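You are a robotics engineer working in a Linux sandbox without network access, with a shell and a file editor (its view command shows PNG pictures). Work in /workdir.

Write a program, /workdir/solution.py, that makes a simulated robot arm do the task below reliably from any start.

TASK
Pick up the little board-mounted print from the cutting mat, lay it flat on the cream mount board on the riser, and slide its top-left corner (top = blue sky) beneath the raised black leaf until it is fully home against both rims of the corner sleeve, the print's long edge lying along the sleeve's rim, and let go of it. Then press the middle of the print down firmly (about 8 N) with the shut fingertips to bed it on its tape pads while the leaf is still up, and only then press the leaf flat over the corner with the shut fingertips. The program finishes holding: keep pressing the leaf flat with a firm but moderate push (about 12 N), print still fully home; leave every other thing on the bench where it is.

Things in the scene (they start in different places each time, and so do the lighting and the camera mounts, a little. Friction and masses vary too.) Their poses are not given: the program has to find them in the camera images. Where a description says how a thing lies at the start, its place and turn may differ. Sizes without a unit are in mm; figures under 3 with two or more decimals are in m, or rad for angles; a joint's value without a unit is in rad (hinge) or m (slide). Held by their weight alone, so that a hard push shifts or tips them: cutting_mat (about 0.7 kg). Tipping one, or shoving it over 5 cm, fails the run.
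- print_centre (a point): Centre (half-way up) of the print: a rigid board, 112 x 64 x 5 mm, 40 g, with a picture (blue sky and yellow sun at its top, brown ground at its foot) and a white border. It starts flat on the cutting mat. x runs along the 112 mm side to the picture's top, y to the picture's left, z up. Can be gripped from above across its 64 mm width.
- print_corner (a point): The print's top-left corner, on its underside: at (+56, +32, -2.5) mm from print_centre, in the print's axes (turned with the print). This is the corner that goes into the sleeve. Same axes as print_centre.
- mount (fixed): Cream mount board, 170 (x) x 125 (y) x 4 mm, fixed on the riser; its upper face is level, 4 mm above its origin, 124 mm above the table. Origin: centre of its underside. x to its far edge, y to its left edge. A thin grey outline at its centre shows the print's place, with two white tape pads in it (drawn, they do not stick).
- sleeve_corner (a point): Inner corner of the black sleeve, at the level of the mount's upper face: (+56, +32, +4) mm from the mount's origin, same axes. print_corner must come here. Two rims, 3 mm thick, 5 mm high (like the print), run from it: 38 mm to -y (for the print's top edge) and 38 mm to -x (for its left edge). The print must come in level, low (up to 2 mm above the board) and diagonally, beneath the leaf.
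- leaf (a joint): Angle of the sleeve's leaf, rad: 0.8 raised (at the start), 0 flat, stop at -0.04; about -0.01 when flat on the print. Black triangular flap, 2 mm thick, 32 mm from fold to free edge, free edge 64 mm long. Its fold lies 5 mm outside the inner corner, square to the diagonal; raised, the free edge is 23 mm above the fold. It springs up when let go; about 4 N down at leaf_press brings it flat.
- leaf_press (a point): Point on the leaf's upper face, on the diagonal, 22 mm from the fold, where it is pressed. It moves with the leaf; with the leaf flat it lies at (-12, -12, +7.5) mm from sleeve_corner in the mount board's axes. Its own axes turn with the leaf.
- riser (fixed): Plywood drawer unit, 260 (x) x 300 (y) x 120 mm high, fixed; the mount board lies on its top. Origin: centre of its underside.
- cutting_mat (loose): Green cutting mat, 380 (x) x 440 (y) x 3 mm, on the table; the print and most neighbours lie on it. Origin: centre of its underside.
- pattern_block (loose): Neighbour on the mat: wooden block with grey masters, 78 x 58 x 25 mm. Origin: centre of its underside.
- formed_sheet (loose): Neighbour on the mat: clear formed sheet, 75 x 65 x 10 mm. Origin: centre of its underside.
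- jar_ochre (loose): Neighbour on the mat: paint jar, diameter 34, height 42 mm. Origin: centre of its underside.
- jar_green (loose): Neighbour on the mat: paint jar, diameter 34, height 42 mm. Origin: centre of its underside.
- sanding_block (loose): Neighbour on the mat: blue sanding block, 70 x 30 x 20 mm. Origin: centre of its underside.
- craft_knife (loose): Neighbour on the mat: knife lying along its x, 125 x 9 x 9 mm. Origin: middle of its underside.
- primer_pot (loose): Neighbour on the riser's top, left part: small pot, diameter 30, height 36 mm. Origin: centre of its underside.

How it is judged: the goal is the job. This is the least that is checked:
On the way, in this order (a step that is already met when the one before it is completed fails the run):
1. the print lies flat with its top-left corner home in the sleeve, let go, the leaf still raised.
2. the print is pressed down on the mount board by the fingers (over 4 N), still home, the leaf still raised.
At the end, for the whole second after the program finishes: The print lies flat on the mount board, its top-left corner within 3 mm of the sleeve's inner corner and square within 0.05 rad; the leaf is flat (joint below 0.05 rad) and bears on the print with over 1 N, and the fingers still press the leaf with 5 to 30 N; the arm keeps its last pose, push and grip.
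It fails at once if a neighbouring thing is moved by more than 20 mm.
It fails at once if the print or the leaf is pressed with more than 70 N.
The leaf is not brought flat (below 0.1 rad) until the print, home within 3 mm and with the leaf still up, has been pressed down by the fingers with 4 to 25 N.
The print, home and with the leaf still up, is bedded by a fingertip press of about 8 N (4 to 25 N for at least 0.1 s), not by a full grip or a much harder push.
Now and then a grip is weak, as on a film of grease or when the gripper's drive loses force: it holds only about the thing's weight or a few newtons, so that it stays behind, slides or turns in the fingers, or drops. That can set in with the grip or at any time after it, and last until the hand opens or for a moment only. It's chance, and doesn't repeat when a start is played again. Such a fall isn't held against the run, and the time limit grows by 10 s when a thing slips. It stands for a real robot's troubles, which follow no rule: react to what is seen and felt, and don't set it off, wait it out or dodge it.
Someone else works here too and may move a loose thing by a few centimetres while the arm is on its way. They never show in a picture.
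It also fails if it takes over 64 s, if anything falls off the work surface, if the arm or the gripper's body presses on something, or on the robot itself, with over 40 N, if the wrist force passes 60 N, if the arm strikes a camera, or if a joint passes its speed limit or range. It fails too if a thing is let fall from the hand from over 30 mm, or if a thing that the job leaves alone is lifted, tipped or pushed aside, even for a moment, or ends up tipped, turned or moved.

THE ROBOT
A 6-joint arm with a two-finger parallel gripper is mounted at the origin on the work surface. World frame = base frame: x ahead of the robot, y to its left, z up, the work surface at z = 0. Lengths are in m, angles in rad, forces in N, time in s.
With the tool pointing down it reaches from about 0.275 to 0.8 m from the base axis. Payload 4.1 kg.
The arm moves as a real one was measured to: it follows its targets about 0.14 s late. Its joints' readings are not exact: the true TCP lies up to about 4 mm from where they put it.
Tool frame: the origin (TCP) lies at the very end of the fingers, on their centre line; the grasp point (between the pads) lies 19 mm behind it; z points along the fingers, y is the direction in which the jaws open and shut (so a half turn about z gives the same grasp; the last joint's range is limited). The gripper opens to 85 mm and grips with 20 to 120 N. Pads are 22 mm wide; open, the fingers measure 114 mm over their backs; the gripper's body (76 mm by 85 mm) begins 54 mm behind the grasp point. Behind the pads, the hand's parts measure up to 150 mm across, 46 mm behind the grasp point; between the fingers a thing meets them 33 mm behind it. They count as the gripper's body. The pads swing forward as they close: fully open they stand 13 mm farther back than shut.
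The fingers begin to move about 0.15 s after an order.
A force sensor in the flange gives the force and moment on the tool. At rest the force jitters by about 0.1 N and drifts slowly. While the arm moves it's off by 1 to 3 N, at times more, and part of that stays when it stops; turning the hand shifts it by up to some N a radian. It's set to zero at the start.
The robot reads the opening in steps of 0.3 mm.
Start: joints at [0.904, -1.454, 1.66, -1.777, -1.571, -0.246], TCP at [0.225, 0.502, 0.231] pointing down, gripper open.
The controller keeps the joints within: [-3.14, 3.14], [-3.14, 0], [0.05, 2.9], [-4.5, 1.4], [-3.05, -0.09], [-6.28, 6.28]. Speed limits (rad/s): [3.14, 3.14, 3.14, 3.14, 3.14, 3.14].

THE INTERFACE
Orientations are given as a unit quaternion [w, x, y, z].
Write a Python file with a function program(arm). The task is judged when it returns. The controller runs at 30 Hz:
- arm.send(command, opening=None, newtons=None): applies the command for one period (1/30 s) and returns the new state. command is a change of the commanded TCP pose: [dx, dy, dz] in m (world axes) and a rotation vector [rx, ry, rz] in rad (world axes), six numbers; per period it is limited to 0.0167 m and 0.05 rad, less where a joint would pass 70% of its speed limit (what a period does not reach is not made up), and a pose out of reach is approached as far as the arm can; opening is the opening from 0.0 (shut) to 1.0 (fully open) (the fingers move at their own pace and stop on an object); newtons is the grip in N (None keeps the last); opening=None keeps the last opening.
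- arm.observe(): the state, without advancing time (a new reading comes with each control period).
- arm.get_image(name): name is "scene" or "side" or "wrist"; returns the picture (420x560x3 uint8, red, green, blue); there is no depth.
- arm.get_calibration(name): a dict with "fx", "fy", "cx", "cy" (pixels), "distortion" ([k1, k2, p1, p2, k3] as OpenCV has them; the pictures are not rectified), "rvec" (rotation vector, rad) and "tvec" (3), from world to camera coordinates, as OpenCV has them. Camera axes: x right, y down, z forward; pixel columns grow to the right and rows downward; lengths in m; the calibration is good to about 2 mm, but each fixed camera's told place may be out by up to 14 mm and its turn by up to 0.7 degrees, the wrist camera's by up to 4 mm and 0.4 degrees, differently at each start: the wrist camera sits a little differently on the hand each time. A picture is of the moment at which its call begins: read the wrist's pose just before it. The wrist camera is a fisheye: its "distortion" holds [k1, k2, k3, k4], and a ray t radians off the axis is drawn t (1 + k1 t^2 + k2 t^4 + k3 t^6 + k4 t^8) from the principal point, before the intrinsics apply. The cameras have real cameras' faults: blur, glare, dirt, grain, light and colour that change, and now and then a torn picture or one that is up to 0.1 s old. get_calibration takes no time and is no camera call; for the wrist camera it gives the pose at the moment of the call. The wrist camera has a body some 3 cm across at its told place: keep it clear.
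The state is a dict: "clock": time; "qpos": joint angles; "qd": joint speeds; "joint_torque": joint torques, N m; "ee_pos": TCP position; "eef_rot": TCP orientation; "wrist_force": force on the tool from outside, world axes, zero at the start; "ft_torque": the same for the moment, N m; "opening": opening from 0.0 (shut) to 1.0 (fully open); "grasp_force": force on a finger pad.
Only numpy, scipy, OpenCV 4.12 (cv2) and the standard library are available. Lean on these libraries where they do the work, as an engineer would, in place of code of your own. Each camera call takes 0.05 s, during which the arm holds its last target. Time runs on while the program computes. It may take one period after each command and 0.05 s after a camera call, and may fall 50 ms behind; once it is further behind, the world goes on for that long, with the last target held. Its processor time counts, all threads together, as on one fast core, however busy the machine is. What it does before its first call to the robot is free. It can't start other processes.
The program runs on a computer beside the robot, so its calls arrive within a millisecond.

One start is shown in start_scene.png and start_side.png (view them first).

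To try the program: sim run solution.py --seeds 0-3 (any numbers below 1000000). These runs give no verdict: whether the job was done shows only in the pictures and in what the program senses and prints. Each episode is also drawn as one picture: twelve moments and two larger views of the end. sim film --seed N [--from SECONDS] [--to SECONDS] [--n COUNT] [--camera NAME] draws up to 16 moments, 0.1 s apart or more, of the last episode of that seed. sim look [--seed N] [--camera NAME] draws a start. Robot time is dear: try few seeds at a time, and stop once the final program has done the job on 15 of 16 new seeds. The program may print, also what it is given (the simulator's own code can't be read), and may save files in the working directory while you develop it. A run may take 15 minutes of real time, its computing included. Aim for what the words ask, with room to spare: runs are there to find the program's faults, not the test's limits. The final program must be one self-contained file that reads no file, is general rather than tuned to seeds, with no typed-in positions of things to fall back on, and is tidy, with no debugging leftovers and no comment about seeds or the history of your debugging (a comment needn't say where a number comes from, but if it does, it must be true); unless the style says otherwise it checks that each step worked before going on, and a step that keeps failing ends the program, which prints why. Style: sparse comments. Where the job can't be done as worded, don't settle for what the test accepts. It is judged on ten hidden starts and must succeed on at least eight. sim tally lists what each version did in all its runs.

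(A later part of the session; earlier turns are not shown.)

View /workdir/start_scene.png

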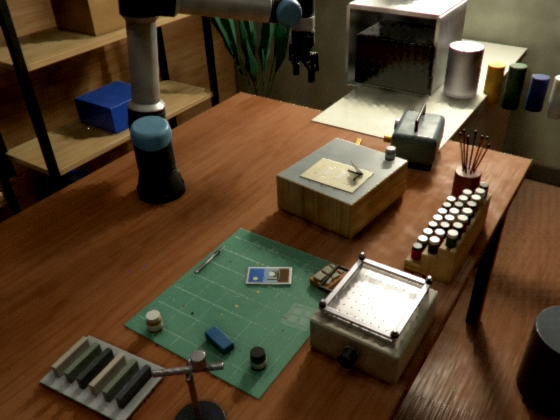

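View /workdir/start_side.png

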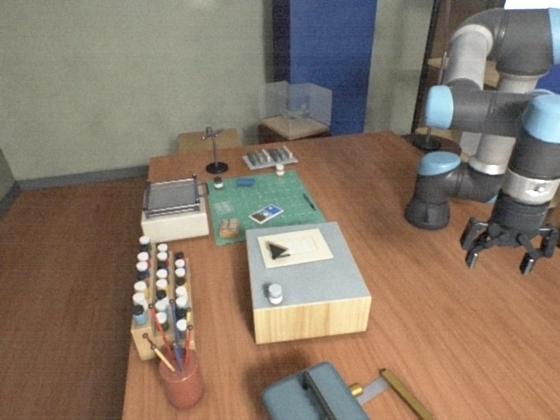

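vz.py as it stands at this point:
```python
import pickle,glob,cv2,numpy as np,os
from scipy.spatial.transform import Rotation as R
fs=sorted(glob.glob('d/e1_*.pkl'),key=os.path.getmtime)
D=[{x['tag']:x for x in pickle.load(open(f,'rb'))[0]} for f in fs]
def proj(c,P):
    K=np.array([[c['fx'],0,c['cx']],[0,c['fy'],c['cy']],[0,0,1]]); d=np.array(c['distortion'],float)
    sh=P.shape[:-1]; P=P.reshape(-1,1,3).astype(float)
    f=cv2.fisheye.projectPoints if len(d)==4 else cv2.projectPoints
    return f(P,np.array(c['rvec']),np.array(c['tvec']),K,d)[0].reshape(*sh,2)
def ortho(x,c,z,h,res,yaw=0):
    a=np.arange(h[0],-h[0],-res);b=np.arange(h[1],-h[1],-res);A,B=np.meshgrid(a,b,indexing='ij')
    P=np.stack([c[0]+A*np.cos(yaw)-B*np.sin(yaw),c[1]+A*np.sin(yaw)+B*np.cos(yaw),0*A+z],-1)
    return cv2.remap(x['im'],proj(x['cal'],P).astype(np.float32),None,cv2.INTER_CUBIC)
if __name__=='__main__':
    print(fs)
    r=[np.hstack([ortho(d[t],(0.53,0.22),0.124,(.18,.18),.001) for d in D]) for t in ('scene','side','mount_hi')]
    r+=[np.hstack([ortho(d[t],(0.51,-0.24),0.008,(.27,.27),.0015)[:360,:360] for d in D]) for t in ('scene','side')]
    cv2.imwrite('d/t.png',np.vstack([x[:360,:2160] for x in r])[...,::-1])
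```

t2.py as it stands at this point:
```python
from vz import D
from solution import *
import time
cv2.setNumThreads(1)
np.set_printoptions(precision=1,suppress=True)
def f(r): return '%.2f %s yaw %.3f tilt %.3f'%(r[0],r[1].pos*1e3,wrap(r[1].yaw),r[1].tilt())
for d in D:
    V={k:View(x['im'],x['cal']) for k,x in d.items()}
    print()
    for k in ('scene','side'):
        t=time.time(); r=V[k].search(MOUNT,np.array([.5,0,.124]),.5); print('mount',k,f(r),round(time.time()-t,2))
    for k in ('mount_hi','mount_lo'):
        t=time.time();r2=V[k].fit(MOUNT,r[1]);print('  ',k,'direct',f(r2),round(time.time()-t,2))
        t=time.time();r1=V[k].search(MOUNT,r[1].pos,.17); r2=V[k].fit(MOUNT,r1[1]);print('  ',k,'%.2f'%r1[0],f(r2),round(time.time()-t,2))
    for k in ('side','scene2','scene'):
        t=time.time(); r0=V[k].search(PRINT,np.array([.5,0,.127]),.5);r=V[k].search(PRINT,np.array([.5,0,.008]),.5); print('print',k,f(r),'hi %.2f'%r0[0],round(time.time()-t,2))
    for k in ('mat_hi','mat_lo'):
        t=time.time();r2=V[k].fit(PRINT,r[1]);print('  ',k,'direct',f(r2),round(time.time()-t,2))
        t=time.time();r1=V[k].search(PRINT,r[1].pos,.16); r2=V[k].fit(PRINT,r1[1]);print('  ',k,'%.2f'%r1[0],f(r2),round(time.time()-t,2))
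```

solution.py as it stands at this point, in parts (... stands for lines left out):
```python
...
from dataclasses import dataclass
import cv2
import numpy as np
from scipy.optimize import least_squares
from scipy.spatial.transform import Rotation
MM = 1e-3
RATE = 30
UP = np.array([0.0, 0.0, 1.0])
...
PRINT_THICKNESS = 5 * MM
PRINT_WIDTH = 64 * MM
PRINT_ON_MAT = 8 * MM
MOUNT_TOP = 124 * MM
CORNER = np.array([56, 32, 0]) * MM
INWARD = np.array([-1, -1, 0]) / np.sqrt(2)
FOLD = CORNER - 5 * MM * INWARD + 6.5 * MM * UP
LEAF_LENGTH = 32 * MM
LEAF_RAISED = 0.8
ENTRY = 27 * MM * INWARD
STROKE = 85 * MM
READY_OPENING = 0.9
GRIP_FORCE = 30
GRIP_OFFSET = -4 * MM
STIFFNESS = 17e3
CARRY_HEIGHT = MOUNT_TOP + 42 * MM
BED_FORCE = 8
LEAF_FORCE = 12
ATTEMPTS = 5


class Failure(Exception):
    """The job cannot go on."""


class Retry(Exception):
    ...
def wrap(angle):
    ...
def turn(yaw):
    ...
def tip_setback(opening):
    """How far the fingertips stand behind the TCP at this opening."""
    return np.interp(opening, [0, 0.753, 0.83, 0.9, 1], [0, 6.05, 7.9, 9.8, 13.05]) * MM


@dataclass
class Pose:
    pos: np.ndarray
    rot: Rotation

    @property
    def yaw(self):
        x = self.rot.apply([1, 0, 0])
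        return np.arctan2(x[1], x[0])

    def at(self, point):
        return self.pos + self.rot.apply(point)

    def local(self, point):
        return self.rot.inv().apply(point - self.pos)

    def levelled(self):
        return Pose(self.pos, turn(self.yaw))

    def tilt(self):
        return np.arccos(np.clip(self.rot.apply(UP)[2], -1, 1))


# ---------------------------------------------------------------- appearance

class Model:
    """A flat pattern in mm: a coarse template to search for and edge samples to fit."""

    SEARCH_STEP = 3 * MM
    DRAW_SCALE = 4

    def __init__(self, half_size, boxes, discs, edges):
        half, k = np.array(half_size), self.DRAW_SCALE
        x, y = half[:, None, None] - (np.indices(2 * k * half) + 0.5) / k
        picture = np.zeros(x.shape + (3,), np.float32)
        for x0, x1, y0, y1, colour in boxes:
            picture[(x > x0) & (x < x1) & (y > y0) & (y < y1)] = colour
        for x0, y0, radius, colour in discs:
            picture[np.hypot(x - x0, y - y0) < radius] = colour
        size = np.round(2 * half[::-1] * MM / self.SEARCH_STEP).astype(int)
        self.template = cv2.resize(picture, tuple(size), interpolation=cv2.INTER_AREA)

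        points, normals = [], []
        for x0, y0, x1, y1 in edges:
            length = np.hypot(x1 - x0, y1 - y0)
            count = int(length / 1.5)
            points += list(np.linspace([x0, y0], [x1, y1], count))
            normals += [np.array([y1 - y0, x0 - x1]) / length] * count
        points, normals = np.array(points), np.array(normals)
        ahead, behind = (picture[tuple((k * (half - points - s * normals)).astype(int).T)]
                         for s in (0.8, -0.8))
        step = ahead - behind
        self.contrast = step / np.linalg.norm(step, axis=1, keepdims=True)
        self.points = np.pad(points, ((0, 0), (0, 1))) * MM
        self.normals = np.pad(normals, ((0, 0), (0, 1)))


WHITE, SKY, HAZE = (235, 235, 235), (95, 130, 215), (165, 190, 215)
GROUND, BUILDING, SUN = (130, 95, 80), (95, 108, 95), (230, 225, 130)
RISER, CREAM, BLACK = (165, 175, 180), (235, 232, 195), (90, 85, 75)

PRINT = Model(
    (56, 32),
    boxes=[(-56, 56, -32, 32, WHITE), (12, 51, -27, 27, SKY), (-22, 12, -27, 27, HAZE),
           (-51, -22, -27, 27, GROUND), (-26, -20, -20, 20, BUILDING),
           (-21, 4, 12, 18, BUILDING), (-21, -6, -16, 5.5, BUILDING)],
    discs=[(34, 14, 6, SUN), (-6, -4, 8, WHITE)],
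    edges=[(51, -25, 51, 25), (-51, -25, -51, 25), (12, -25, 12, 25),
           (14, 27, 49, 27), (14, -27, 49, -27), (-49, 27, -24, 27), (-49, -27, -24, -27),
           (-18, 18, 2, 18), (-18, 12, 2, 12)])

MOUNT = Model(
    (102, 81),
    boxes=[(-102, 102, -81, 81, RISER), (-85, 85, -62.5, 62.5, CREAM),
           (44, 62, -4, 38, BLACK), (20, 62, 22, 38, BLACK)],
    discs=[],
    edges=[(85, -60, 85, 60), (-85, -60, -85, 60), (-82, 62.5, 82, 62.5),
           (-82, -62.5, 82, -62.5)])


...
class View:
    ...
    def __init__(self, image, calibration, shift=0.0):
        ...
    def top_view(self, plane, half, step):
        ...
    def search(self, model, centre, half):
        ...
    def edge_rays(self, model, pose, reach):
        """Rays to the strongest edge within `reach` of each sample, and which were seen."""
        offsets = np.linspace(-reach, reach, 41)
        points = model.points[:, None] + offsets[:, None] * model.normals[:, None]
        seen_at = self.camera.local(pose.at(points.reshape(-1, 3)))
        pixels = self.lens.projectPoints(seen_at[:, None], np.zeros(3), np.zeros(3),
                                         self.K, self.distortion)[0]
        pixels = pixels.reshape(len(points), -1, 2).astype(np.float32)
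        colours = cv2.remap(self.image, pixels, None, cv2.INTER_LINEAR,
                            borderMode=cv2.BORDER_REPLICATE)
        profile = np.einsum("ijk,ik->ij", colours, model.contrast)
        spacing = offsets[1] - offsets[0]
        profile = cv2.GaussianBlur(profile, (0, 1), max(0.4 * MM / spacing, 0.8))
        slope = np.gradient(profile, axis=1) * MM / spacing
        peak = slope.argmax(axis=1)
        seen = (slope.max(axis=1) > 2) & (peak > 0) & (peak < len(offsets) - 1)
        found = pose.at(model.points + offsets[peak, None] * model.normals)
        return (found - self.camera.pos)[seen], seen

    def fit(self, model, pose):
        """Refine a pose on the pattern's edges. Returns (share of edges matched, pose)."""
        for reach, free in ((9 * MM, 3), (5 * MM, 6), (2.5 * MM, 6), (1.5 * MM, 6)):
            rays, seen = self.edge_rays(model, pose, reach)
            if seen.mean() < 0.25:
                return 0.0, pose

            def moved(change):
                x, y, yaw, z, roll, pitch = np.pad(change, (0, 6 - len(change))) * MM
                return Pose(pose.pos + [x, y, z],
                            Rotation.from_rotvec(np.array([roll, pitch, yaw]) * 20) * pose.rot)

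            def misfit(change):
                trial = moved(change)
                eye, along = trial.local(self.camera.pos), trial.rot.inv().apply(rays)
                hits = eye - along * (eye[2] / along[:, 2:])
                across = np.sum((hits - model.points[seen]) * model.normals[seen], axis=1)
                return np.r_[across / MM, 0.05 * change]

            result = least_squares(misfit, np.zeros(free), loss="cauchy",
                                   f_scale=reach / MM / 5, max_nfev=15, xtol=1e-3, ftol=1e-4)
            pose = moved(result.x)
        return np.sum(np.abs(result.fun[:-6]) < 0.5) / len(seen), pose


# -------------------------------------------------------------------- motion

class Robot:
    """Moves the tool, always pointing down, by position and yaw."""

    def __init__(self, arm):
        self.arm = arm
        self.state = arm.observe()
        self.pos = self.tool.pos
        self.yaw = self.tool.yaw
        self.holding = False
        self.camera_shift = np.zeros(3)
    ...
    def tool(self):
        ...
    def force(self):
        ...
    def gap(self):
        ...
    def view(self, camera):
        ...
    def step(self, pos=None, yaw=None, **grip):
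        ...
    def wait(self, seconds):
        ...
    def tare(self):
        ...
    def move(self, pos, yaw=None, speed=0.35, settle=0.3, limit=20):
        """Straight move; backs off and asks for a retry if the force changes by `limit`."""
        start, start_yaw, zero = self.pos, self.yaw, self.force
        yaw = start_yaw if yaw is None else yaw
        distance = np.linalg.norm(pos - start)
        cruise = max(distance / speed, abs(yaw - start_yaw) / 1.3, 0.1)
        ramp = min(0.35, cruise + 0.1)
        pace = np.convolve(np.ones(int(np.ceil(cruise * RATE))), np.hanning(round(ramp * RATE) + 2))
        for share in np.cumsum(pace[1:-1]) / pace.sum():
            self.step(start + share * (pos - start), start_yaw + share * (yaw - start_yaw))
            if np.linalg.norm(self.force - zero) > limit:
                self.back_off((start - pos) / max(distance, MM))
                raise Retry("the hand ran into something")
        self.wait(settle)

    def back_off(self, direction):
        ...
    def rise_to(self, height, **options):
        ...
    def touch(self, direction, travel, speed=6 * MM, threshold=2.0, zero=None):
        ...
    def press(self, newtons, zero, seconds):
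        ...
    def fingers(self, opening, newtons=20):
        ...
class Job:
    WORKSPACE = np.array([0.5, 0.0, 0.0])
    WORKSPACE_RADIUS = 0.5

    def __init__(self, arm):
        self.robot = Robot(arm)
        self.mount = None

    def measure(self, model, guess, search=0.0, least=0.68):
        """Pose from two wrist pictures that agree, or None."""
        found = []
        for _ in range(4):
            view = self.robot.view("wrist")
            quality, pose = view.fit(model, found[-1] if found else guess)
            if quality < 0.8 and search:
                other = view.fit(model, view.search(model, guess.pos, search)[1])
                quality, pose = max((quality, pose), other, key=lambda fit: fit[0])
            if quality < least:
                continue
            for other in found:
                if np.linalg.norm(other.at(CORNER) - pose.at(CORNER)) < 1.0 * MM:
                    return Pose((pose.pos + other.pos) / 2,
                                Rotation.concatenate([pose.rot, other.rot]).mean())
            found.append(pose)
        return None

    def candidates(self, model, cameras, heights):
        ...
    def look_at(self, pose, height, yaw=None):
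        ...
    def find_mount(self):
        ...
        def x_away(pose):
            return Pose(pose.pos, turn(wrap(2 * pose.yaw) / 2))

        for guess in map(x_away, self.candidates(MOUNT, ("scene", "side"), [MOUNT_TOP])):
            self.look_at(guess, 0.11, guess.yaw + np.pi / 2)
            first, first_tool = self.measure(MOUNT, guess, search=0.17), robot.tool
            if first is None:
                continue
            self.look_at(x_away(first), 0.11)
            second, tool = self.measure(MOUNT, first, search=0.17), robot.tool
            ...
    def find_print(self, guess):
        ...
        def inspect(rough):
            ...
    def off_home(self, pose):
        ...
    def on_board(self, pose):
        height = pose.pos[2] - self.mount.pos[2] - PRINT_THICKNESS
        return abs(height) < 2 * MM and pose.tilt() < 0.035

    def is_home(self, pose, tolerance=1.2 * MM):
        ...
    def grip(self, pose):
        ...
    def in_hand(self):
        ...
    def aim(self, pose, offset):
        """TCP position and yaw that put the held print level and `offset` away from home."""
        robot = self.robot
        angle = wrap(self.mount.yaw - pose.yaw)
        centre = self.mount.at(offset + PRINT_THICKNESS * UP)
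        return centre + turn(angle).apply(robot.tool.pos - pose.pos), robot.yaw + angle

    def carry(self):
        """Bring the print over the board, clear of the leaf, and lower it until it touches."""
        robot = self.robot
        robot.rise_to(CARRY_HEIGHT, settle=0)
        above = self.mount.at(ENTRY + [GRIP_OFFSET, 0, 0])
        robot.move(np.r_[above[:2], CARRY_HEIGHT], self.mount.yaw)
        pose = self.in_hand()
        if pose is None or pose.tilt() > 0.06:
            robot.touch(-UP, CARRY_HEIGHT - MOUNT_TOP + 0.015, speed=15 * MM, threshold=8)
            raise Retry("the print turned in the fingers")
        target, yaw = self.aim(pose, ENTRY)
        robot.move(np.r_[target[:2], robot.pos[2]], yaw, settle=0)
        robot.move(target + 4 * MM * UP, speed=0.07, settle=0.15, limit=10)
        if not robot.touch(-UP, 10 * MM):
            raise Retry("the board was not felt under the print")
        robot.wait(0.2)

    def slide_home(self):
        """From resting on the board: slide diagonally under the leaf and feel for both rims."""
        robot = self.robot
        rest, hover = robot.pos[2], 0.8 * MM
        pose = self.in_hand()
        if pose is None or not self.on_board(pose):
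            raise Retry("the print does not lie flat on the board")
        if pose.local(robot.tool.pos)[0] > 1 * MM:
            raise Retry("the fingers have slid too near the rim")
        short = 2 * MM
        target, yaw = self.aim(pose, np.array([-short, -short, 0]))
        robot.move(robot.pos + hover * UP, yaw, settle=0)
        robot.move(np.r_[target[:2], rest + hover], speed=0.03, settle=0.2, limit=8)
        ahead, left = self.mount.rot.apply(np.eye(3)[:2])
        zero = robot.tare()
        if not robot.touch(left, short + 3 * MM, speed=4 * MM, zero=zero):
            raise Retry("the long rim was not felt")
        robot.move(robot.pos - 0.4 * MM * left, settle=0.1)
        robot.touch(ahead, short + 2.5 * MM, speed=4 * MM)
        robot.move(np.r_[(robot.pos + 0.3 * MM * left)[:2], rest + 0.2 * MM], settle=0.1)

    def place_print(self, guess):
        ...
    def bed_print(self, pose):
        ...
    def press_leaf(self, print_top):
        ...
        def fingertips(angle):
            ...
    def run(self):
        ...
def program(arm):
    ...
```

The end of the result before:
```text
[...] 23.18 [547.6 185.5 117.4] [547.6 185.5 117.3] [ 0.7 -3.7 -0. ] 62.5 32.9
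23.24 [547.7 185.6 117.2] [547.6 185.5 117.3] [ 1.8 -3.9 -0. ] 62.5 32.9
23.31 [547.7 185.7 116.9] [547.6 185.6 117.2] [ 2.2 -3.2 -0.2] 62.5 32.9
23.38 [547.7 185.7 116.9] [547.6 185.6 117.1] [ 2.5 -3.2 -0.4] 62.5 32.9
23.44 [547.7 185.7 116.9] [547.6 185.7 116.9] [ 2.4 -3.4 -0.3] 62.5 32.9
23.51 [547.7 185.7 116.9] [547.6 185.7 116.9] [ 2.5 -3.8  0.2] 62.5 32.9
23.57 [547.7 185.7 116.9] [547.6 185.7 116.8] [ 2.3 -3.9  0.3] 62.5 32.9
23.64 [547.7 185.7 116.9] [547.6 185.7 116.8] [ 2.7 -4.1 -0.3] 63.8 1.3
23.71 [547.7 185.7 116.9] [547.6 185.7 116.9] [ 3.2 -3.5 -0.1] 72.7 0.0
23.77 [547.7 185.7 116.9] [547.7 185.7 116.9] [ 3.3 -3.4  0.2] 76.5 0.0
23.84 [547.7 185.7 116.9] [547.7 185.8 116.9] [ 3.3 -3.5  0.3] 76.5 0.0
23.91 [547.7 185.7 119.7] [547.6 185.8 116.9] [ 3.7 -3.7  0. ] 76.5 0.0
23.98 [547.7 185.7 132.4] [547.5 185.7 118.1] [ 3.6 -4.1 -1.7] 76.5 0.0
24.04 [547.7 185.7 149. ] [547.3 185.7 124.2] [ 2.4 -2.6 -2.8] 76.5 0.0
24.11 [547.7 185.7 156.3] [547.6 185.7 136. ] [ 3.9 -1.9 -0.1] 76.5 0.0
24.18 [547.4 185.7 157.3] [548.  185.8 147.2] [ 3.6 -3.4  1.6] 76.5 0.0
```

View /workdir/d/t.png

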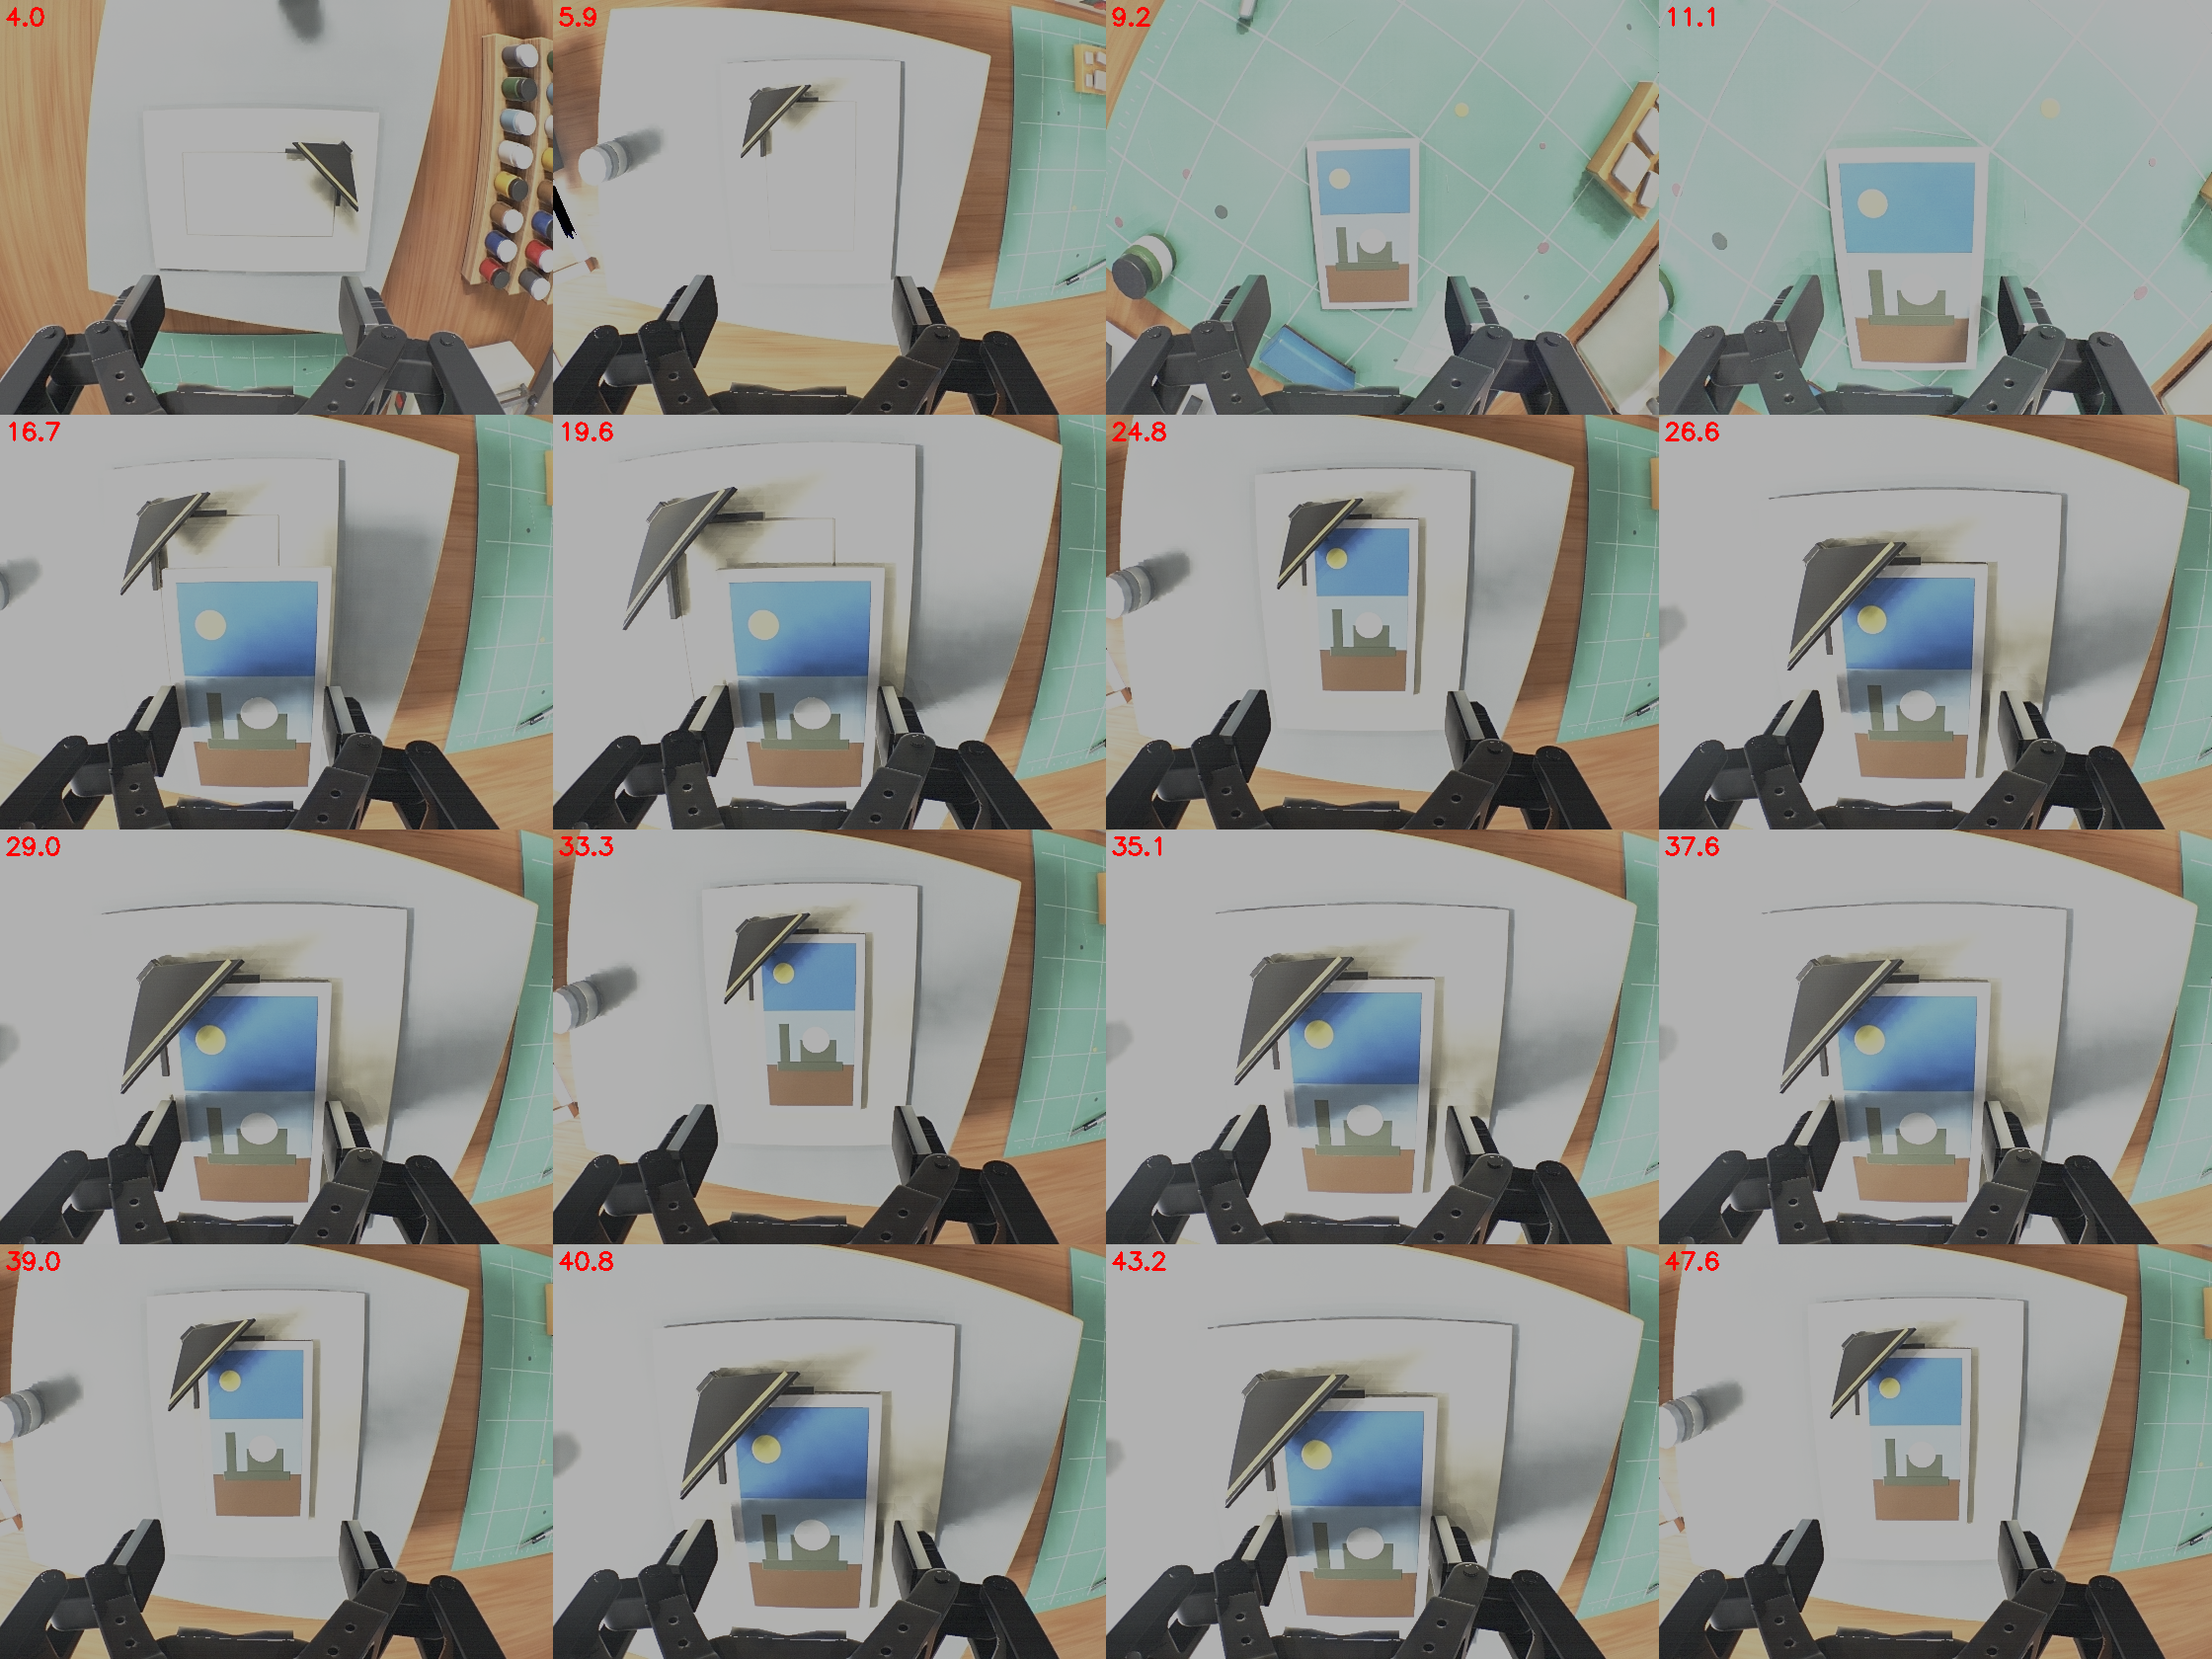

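```bash
cd /workdir; python3 - <<'E'
s=open('solution.py').read()
def rep(a,b):
    global s
    assert s.count(a)==1,a
    s=s.replace(a,b)
rep("for s in (0.8, -0.8))","for s in (0.6, -0.6))")
rep("RISER, CREAM, BLACK = (165, 175, 180), (235, 232, 195), (90, 85, 75)","RISER, CREAM, GREY, BLACK = (165, 175, 180), (235, 232, 195), (150, 150, 135), (90, 85, 75)")
rep('''CREAM),
           (44, 62''','''CREAM),
           (-56.5, 56.5, -32.5, 32.5, GREY), (-55.5, 55.5, -31.5, 31.5, CREAM),
           (44, 62''')
rep('''           (-82, -62.5, 82, -62.5)])''','''           (-82, -62.5, 82, -62.5)]
    + [edge for x, y in ((56.5, 32.5), (55.5, 31.5)) for edge in
       ((x, -30, x, -8), (-x, -30, -x, 30), (-54, y, 12, y), (-54, -y, 54, -y))])''')
rep("slope.max(axis=1) > 2)","slope.max(axis=1) > 1)")
rep("search=0.0, least=0.68)","search=0.0, least=0.65)")
rep("self.measure(MOUNT, guess, search=0.17)","self.measure(MOUNT, guess, 0.17, 0.5)")
rep("self.measure(MOUNT, first, search=0.17)","self.measure(MOUNT, first, 0.17, 0.5)")
rep('''        return abs(height) < 2 * MM and pose.tilt() < 0.035''','''        # Overexposure shrinks the picture inside its white border, so it can look too low.
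        return -5 * MM < height < 2.5 * MM and pose.tilt() < 0.04''')
rep("ramp = min(0.35, cruise + 0.1)","ramp = 0.35 if cruise > 0.2 or distance > 0.01 else 0.2")
a=s.index("    def carry(self):"); b=s.index("    def slide_home")
s=s[:a]+'''    def check_grip(self):
        pose = self.in_hand()
        if pose is None or pose.tilt() > 0.06:
            raise Retry("the print turned in the fingers")
        return pose

    def carry(self):
        """Bring the print over the board, clear of the leaf, and lower it until it touches."""
        robot = self.robot
        try:
            robot.move(robot.pos + 0.045 * UP, speed=0.2, settle=0.25)
            self.check_grip()
            robot.move(np.r_[robot.pos[:2], CARRY_HEIGHT],
                       np.clip(robot.yaw, self.mount.yaw - 1.3, self.mount.yaw + 1.3), settle=0)
            above = self.mount.at(ENTRY + [GRIP_OFFSET, 0, 0])
            robot.move(np.r_[above[:2], CARRY_HEIGHT], self.mount.yaw)
            target, yaw = self.aim(self.check_grip(), ENTRY)
            robot.move(np.r_[target[:2], robot.pos[2]], yaw, settle=0)
            robot.move(target + 4 * MM * UP, speed=0.07, settle=0.15, limit=10)
            if not robot.touch(-UP, 10 * MM):
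                raise Retry("the board was not felt under the print")
        except Retry:
            if robot.holding:
                robot.touch(-UP, robot.pos[2] + 0.015, speed=20 * MM, threshold=6)
            raise
        robot.wait(0.15)

'''+s[b:]
open('solution.py','w').write(s)
E
cat > t3.py <<'E'
from vz import D
from solution import *
import pickle
np.set_printoptions(precision=1,suppress=True)
def f(r): return '%.2f %s yaw %.3f tilt %.3f'%(r[0],r[1].pos*1e3,wrap(r[1].yaw),r[1].tilt())
for d in D:
    V={k:View(x['im'],x['cal']) for k,x in d.items()}
    r=V['scene'].search(MOUNT,np.array([.5,0,.124]),.5)
    for k in ('mount_hi',):
        r1=V[k].search(MOUNT,r[1].pos,.17); print(f(V[k].fit(MOUNT,r[1])),'|%.2f'%r1[0],f(V[k].fit(MOUNT,r1[1])))
L,I=pickle.load(open('d/r_41953.pkl','rb'))
for t,c,im,cal in I:
    if c=='wrist' and t<7:
        v=View(im,cal); r1=v.search(MOUNT,np.array([.54,.2,.124]),.17); print(t,f(r1),f(v.fit(MOUNT,r1[1])))
E
python3 t3.py
```

```text
0.97 [510.7 174.1 122.9] yaw -0.189 tilt 0.001 |0.68 0.96 [510.7 174.1 122.9] yaw -0.189 tilt 0.001
0.00 [533.5 218.6 123.2] yaw -0.043 tilt 0.202 |0.62 0.98 [551.2 186.1 123.1] yaw -0.015 tilt 0.005
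0.99 [540.8 205.5 121.7] yaw 0.133 tilt 0.004 |0.78 0.99 [540.8 205.5 121.7] yaw 0.133 tilt 0.004
0.30 [520.  222.3 124.7] yaw -0.468 tilt 0.035 |0.79 1.00 [527.3 183.3 121.1] yaw -0.461 tilt 0.005
1.00 [534.9 196.9 119.4] yaw -0.391 tilt 0.006 |0.73 1.00 [534.9 196.9 119.4] yaw -0.391 tilt 0.006
0.58 [528.8 195.7 119.2] yaw -0.376 tilt 0.024 |0.78 1.00 [556.6 184.9 118. ] yaw -0.376 tilt 0.002
3.975 0.61 [555.1 190.  124. ] yaw -0.157 tilt 0.000 0.91 [551.8 183.4 122.9] yaw -0.016 tilt 0.010
3.975 0.61 [555.1 190.  124. ] yaw -0.157 tilt 0.000 0.91 [551.8 183.5 122.9] yaw -0.016 tilt 0.010
5.9417 0.56 [553.1 196.4 124. ] yaw -0.157 tilt 0.000 0.87 [550.5 185.6 123.2] yaw -0.015 tilt 0.007
5.9417 0.56 [553.1 196.4 124. ] yaw -0.157 tilt 0.000 0.78 [550.5 185.6 123.3] yaw -0.014 tilt 0.009
```

```bash
cd /workdir; python3 - <<'E'
s=open('solution.py').read()
def rep(a,b):
    global s
    assert s.count(a)==1,a
    s=s.replace(a,b)
rep('''            quality, pose = view.fit(model, found[-1] if found else guess)
            if quality < 0.8 and search:
                other = view.fit(model, view.search(model, guess.pos, search)[1])
                quality, pose = max((quality, pose), other, key=lambda fit: fit[0])
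''','''            quality, pose = view.locate(model, found[-1] if found else guess, search)
''')
rep('''/ len(seen), pose

''','''/ len(seen), pose

    def locate(self, model, guess, search):
        """Fit from `guess`; if that is poor, also from the best match within `search` of it."""
        fits = [self.fit(model, guess)]
        if fits[0][0] < GOOD_FIT and search:
            rough = self.search(model, guess.pos, search)[1]
            for angle in (0, 0.15, -0.15):
                rot = turn(angle) * rough.rot
                fits.append(self.fit(model, Pose(rough.at(CORNER) - rot.apply(CORNER), rot)))
                if fits[-1][0] >= GOOD_FIT:
                    break
        return max(fits, key=lambda fit: fit[0])

''')
rep("ATTEMPTS = 5\n","GOOD_FIT = 0.8\nATTEMPTS = 5\n")
open('solution.py','w').write(s)
E
cat solution.py hooks.py > dev.py; sim run dev.py --seeds 0,2-6
```

```text
seed 0: ran (38.89 s, 2.11 s of it while the program computed)
  peaks (forces smoothed over 0.04 s; joint_speed as a share of its limit): {'wrist_N': 13.69, 'joint_speed': 0.58}
  printed:
    key 41953
     4.0 M [0.36, 0.91, 0.92] [551.7 183.5 122.9] yaw -0.016 tilt 0.011 
     6.1 M [0.95, 0.96] [550.5 185.6 122.9] yaw -0.015 tilt 0.011 
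     shift [ 1.7 -0.4  0. ] [552.1 185.1 122.9] yaw -0.015 tilt 0.000
     9.2 P [0.35, 1.0, 1.0] [ 534.5 -319.9    4.9] yaw 2.219 tilt 0.011 tool in print [ 1.6  2.4 63.1]
     11.1 P [1.0, 1.0] [ 534.8 -319.2    5.5] yaw 2.222 tilt 0.007 tool in print [-4.4  0.6 -3.3]
     13.0 touch [-0. -0. -1.] True after 9.6 at [ 537.2 -322.3   -9.5]
     14.4 P [1.0, 1.0] [ 535.3 -318.7   50.1] yaw 2.224 tilt 0.010 tool in print [ -4.1   0.6 -10.3]
     17.5 P [1.0, 1.0] [532.7 165.4 176. ] yaw -0.015 tilt 0.011 tool in print [ -4.    0.8 -10.1] OFF [-19.2 -20.   48.7] 0.001
     20.1 touch [-0. -0. -1.] True after 5.0 at [528.8 167.3 116.7]
     20.2 P [1.0, 1.0] [532.9 166.3 127. ] yaw -0.015 tilt 0.007 tool in print [ -4.    0.8 -10.2] OFF [-19.  -19.1  -0.7] -0.000
     22.7 touch [0. 1. 0.] True after 1.7 at [546.1 185.9 117.5]
     23.8 touch [ 1. -0.  0.] True after 1.5 at [547.7 185.4 117.5]
     25.7 P [0.96, 0.96] [551.6 185.2 126.1] yaw -0.016 tilt 0.012 tool in print [-19.1  -0.7  61.8] OFF [-0.5 -0.  -1.8] -0.001
     29.5 touch [-0. -0. -1.] True after 5.8 at [551.6 185.2 126.3]
     30.7 press True F [-3.1 -1.   8. ] max 8.0 at [551.7 185.2 126.3]
     31.4 P [0.85, 0.78] [551.5 184.7 126. ] yaw -0.020 tilt 0.037 tool in print [-0.8  1.6 39.6] OFF [-0.5 -0.7 -2.1] -0.005
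     36.1 touch [-0. -0. -1.] True after 1.8 at [595.  203.  128.2]
     37.6 press True F [-6.4 -3.1 11.9] max 11.9 at [595.1 202.9 128.1]
    done: the print is home and bedded, and the leaf is held flat
seed 2: ran (37.13 s, 2.11 s of it while the program computed)
  peaks (forces smoothed over 0.04 s; joint_speed as a share of its limit): {'wrist_N': 18.18, 'joint_speed': 0.4}
  printed:
    key 42204
     4.0 M [0.44, 0.96, 0.96] [528.1 181.  120.6] yaw -0.461 tilt 0.005 
     6.1 M [0.99, 0.99] [526.9 184.4 120.6] yaw -0.462 tilt 0.001 
     shift [2.6 0.1 0. ] [529.2 183.3 120.6] yaw -0.462 tilt 0.000
     8.4 P [0.28, 0.95, 0.96] [ 453.9 -178.9    4.2] yaw -1.628 tilt 0.009 tool in print [-36.   -7.2  64.2]
     10.5 P [0.98, 0.98] [ 453.6 -178.5    4.8] yaw -1.627 tilt 0.010 tool in print [-3.7  0.3 -3.4]
     12.2 touch [-0. -0. -1.] True after 8.4 at [ 453.8 -174.5   -9.1]
     13.6 P [0.89, 0.96] [ 454.  -178.5   49.2] yaw -1.628 tilt 0.011 tool in print [-4.  -0.3 -8.9]
     16.0 P [1.0, 1.0] [503.5 175.  174.7] yaw -0.464 tilt 0.010 tool in print [-3.8 -0.3 -8.8] OFF [-19.3 -19.   49.2] -0.002
     18.5 touch [-0. -0. -1.] True after 4.4 at [500.1 176.1 116.4]
     18.7 P [1.0, 1.0] [503.8 174.7 125.4] yaw -0.461 tilt 0.012 tool in print [-3.8 -0.2 -8.9] OFF [-19.  -19.   -0.3] 0.001
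     21.4 touch [0.4 0.9 0. ] True after 2.6 at [524.2 186.2 117.2]
     22.5 touch [ 0.9 -0.4  0. ] True after 1.5 at [525.4 185.1 117.2]
     24.4 P [0.95, 0.95] [528.9 183.8 125.2] yaw -0.461 tilt 0.018 tool in print [-18.8  -1.1  60.6] OFF [-0.5  0.3 -0.3] 0.001
     27.9 touch [-0. -0. -1.] True after 4.8 at [528.9 183.8 126.4]
     29.0 press True F [-3.3 -0.5  7.8] max 8.0 at [529.  183.8 126.3]
     29.8 P [0.74, 0.74] [528.7 183.6 125. ] yaw -0.465 tilt 0.020 tool in print [-0.3  1.  40.8] OFF [-0.5 -0.1 -0.6] -0.003
     34.5 touch [-0. -0. -1.] True after 1.8 at [575.6 181.  128.3]
     35.8 press True F [-7.2 -2.2 11.8] max 11.8 at [575.6 180.9 128.2]
    done: the print is home and bedded, and the leaf is held flat
seed 3: ran (37.77 s, 1.88 s of it while the program computed)
  peaks (forces smoothed over 0.04 s; joint_speed as a share of its limit): {'wrist_N': 13.86, 'joint_speed': 0.43}
  printed:
    key 41484
     4.0 M [0.99, 0.99] [507.6 173.7 122.6] yaw -0.189 tilt 0.006 
     6.0 M [1.0, 1.0] [510.  174.3 122.7] yaw -0.190 tilt 0.005 
     shift [-0.6 -1.6  0. ] [509.1 172.8 122.7] yaw -0.190 tilt 0.000
     8.6 P [1.0, 1.0] [ 467.6 -247.8    6.5] yaw -0.291 tilt 0.006 tool in print [-11.8  -3.4  61.6]
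     10.4 P [1.0, 1.0] [ 467.9 -247.7    6.6] yaw -0.291 tilt 0.004 tool in print [-4.2 -0.1 -2.9]
     12.4 touch [-0. -0. -1.] True after 10.8 at [ 464.  -246.6   -9.2]
     13.8 P [1.0, 1.0] [ 467.7 -248.7   51.1] yaw -0.290 tilt 0.005 tool in print [ -4.   1. -11.]
     16.3 P [1.0, 1.0] [486.6 156.6 177. ] yaw -0.189 tilt 0.004 tool in print [ -4.1   0.9 -11. ] OFF [-19.  -20.1  49. ] 0.001
     18.8 touch [-0. -0. -1.] True after 4.2 at [482.9 159.3 116.5]
     18.9 P [1.0, 1.0] [486.9 157.6 127.7] yaw -0.190 tilt 0.003 tool in print [ -4.1   1.  -11.1] OFF [-18.9 -19.1   0. ] -0.000
     21.4 touch [0.2 1.  0. ] True after 1.9 at [503.2 174.8 117.3]
     22.6 touch [ 1.  -0.2  0. ] True after 1.9 at [505.  174.1 117.3]
     24.5 P [0.94, 0.94] [508.8 172.8 127.2] yaw -0.190 tilt 0.004 tool in print [-19.5  -0.   60.5] OFF [-0.3 -0.1 -0.3] -0.000
     28.6 touch [-0. -0. -1.] True after 6.8 at [508.8 172.8 126.4]
     29.7 press True F [-3.4 -0.8  7.9] max 7.9 at [508.9 172.8 126.4]
     30.4 P [0.77, 0.76] [508.9 172.5 127.5] yaw -0.191 tilt 0.012 tool in print [ 0.1 -0.1 38.3] OFF [-0.  -0.4 -0.1] -0.001
     35.1 touch [-0. -0. -1.] True after 1.8 at [554.4 183.  128.4]
     36.5 press True F [-6.8 -2.9 11.8] max 11.8 at [554.4 182.9 128.3]
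    done: the print is home and bedded, and the leaf is held flat
seed 4: ran (48.26 s, 4.74 s of it while the program computed)
  peaks (forces smoothed over 0.04 s; joint_speed as a share of its limit): {'wrist_N': 15.87, 'joint_speed': 0.41}
  printed:
    key 40298
     4.0 M [1.0, 1.0] [554.2 184.3 117.8] yaw -0.376 tilt 0.006 
     5.9 M [0.97, 0.97] [556.2 184.  117.9] yaw -0.376 tilt 0.004 
     shift [-0.8 -1.3  0. ] [555.  183.  117.9] yaw -0.376 tilt 0.000
     9.3 P [0.37, 1.0, 1.0] [ 463.9 -114.7    1.3] yaw -2.920 tilt 0.015 tool in print [ -2.1 -15.4  66.6]
     11.4 P [1.0, 1.0] [ 463.2 -114.2    1.8] yaw -2.919 tilt 0.008 tool in print [-4.6  0.7 -3.3]
     12.8 touch [-0. -0. -1.] True after 5.7 at [ 467.1 -113.3   -9.2]
    13.7 s: the print slipped out of the fingers
     19.8 P [0.34, 1.0, 1.0] [ 463.7 -114.2    1.4] yaw -2.915 tilt 0.014 tool in print [ -2.2 -14.8  66.5]
     22.0 P [1.0, 1.0] [ 463.1 -113.8    1.8] yaw -2.915 tilt 0.008 tool in print [-4.5  0.6 -3.2]
     23.4 touch [-0. -0. -1.] True after 5.7 at [ 467.  -112.9   -9.2]
     24.8 P [0.98, 0.98] [ 463.2 -113.4   46.3] yaw -2.913 tilt 0.008 tool in print [-3.9  0.3 -6.1]
     27.8 P [0.98, 0.98] [529.8 171.7 172.3] yaw -0.377 tilt 0.007 tool in print [-3.9  0.6 -6.3] OFF [-19.2 -19.8  49.7] -0.000
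     30.2 touch [-0. -0. -1.] True after 4.2 at [526.8 174.3 116.4]
     30.4 P [0.98, 0.98] [530.3 172.3 122.8] yaw -0.376 tilt 0.003 tool in print [-3.9  0.6 -6.3] OFF [-19.  -19.1   0. ] 0.000
     32.9 touch [0.4 0.9 0. ] True after 1.9 at [549.7 185.7 117.2]
     34.0 touch [ 0.9 -0.4  0. ] True after 1.7 at [551.2 184.7 117.2]
     35.9 P [0.94, 0.94] [554.7 183.2 122.5] yaw -0.376 tilt 0.020 tool in print [-19.1  -1.1  60.5] OFF [-0.4  0.  -0.6] 0.000
     38.8 touch [-0. -0. -1.] True after 2.1 at [554.7 183.2 126.4]
     40.0 press True F [-4.1 -0.3  7.6] max 7.8 at [554.8 183.2 126.2]
     40.8 P [0.73, 0.78] [554.4 182.8 122.6] yaw -0.381 tilt 0.038 tool in print [-1.2  1.3 43. ] OFF [-0.3 -0.7 -1.4] -0.005
     45.5 touch [-0. -0. -1.] True after 1.8 at [601.4 184.7 128.2]
     47.0 press True F [-7.5 -1.9 11.6] max 11.7 at [601.4 184.6 128.1]
    done: the print is home and bedded, and the leaf is held flat
seed 5: ran (36.59 s, 1.81 s of it while the program computed)
  peaks (forces smoothed over 0.04 s; joint_speed as a share of its limit): {'wrist_N': 14.55, 'joint_speed': 0.42}
  printed:
    key 42425
     3.9 M [1.0, 1.0] [532. 200. 119.] yaw -0.391 tilt 0.005 
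     5.9 M [0.99, 0.99] [534.3 195.6 119.2] yaw -0.391 tilt 0.004 
     shift [-3.4 -0.2  0. ] [531.1 196.8 119.2] yaw -0.391 tilt 0.000
     8.3 P [1.0, 1.0] [ 493.7 -152.1    3.3] yaw -1.228 tilt 0.023 tool in print [-15.   -4.8  64.9]
     10.3 P [1.0, 1.0] [ 493.6 -151.8    3.3] yaw -1.228 tilt 0.014 tool in print [-3.7  0.  -2.8]
     11.9 touch [-0. -0. -1.] True after 7.5 at [ 492.2 -148.1   -9.1]
     13.3 P [0.99, 0.99] [ 493.2 -151.9   47.8] yaw -1.228 tilt 0.014 tool in print [-4.   0.4 -7.5]
     15.7 P [0.99, 0.99] [506.  186.  173.5] yaw -0.393 tilt 0.011 tool in print [-4.   0.4 -7.5] OFF [-19.1 -19.6  49.3] -0.001
     18.1 touch [-0. -0. -1.] True after 4.2 at [502.6 188.2 116.5]
     18.3 P [0.99, 0.99] [506.3 186.4 124.1] yaw -0.391 tilt 0.010 tool in print [-4.   0.4 -7.6] OFF [-19.  -19.1  -0. ] 0.000
     20.9 touch [0.4 0.9 0. ] True after 2.3 at [525.9 199.6 117.3]
     21.9 touch [ 0.9 -0.4  0. ] True after 1.4 at [527.  198.7 117.3]
     23.8 P [0.95, 0.95] [530.7 197.  124.1] yaw -0.391 tilt 0.014 tool in print [-18.7  -0.2  60.3] OFF [-0.5  0.1  0.6] 0.001
     27.1 touch [-0. -0. -1.] True after 3.7 at [530.7 197.  126.4]
     28.3 press True F [-3.5 -1.   7.7] max 7.9 at [530.8 197.  126.3]
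     29.0 P [0.77, 0.76, 0.78, 0.76] [530.7 196.7 123.8] yaw -0.393 tilt 0.027 tool in print [ 0.9  0.7 42. ] OFF [-0.3 -0.2  1.3] -0.002
     33.8 touch [-0. -0. -1.] True after 1.8 at [577.5 197.7 128.3]
     35.3 press True F [-6.5 -1.9 12.2] max 12.2 at [577.6 197.7 128.2]
    done: the print is home and bedded, and the leaf is held flat
seed 6: ran (38.8 s, 1.98 s of it while the program computed)
  peaks (forces smoothed over 0.04 s; joint_speed as a share of its limit): {'wrist_N': 13.73, 'joint_speed': 0.41}
  printed:
    key 42151
     4.0 M [0.47, 1.0, 1.0] [559.7 182.3 123.9] yaw -0.152 tilt 0.009 
     6.1 M [0.98, 0.98] [559.8 182.1 123.9] yaw -0.152 tilt 0.005 
     shift [-0.2  0.   0. ] [559.6 182.1 123.9] yaw -0.152 tilt 0.000
     8.6 P [1.0, 1.0] [ 563.6 -237.1    7.5] yaw -1.270 tilt 0.012 tool in print [-24.5   0.1  60.8]
     10.5 P [1.0, 1.0] [ 563.1 -237.1    7.8] yaw -1.270 tilt 0.010 tool in print [-4.   0.4 -3. ]
     12.6 touch [-0. -0. -1.] True after 12.0 at [ 561.9 -233.3   -9.4]
     14.1 P [1.0, 1.0] [ 562.7 -237.2   52.3] yaw -1.270 tilt 0.010 tool in print [ -4.1   0.4 -12.3]
     16.6 P [0.99, 0.98] [537.8 165.6 178.4] yaw -0.149 tilt 0.014 tool in print [ -4.1   0.5 -12.4] OFF [-19.2 -19.4  49.7] 0.002
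     19.0 touch [-0. -0. -1.] True after 3.9 at [534.  167.1 116.4]
     19.2 P [0.98, 0.98] [538.  166.1 129. ] yaw -0.152 tilt 0.011 tool in print [ -4.1   0.5 -12.5] OFF [-19.  -19.1   0.2] 0.000
     21.7 touch [0.2 1.  0. ] True after 2.0 at [553.8 183.5 117.2]
     22.9 touch [ 1.  -0.2  0. ] True after 2.0 at [555.7 182.8 117.2]
     24.8 P [0.95, 0.94] [559.5 182.2 129. ] yaw -0.151 tilt 0.018 tool in print [-18.9  -0.7  60.1] OFF [-0.2  0.1  0.6] 0.001
     29.4 touch [-0. -0. -1.] True after 8.7 at [559.5 182.2 126.3]
     30.6 press True F [-4.1 -0.8  8. ] max 8.1 at [559.6 182.2 126.2]
     31.3 P [0.82, 0.75] [559.6 181.8 128.9] yaw -0.153 tilt 0.010 tool in print [ 0.1  0.1 36.7] OFF [ 0.  -0.3  0.2] -0.001
     36.1 touch [-0. -0. -1.] True after 1.8 at [604.5 194.  128.2]
     37.5 press True F [-6.5 -2.2 11.5] max 11.6 at [604.6 193.9 128.1]
    done: the print is home and bedded, and the leaf is held flat
seed 0 drawn, picture: /workdir/pics/film_16_0.png
seed 2 drawn, picture: /workdir/pics/film_16_2.png
seed 3 drawn, picture: /workdir/pics/film_16_3.png
seed 4 drawn, picture: /workdir/pics/film_16_4.png
seed 5 drawn, picture: /workdir/pics/film_16_5.png
seed 6 drawn, picture: /workdir/pics/film_16_6.png
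6 run
```

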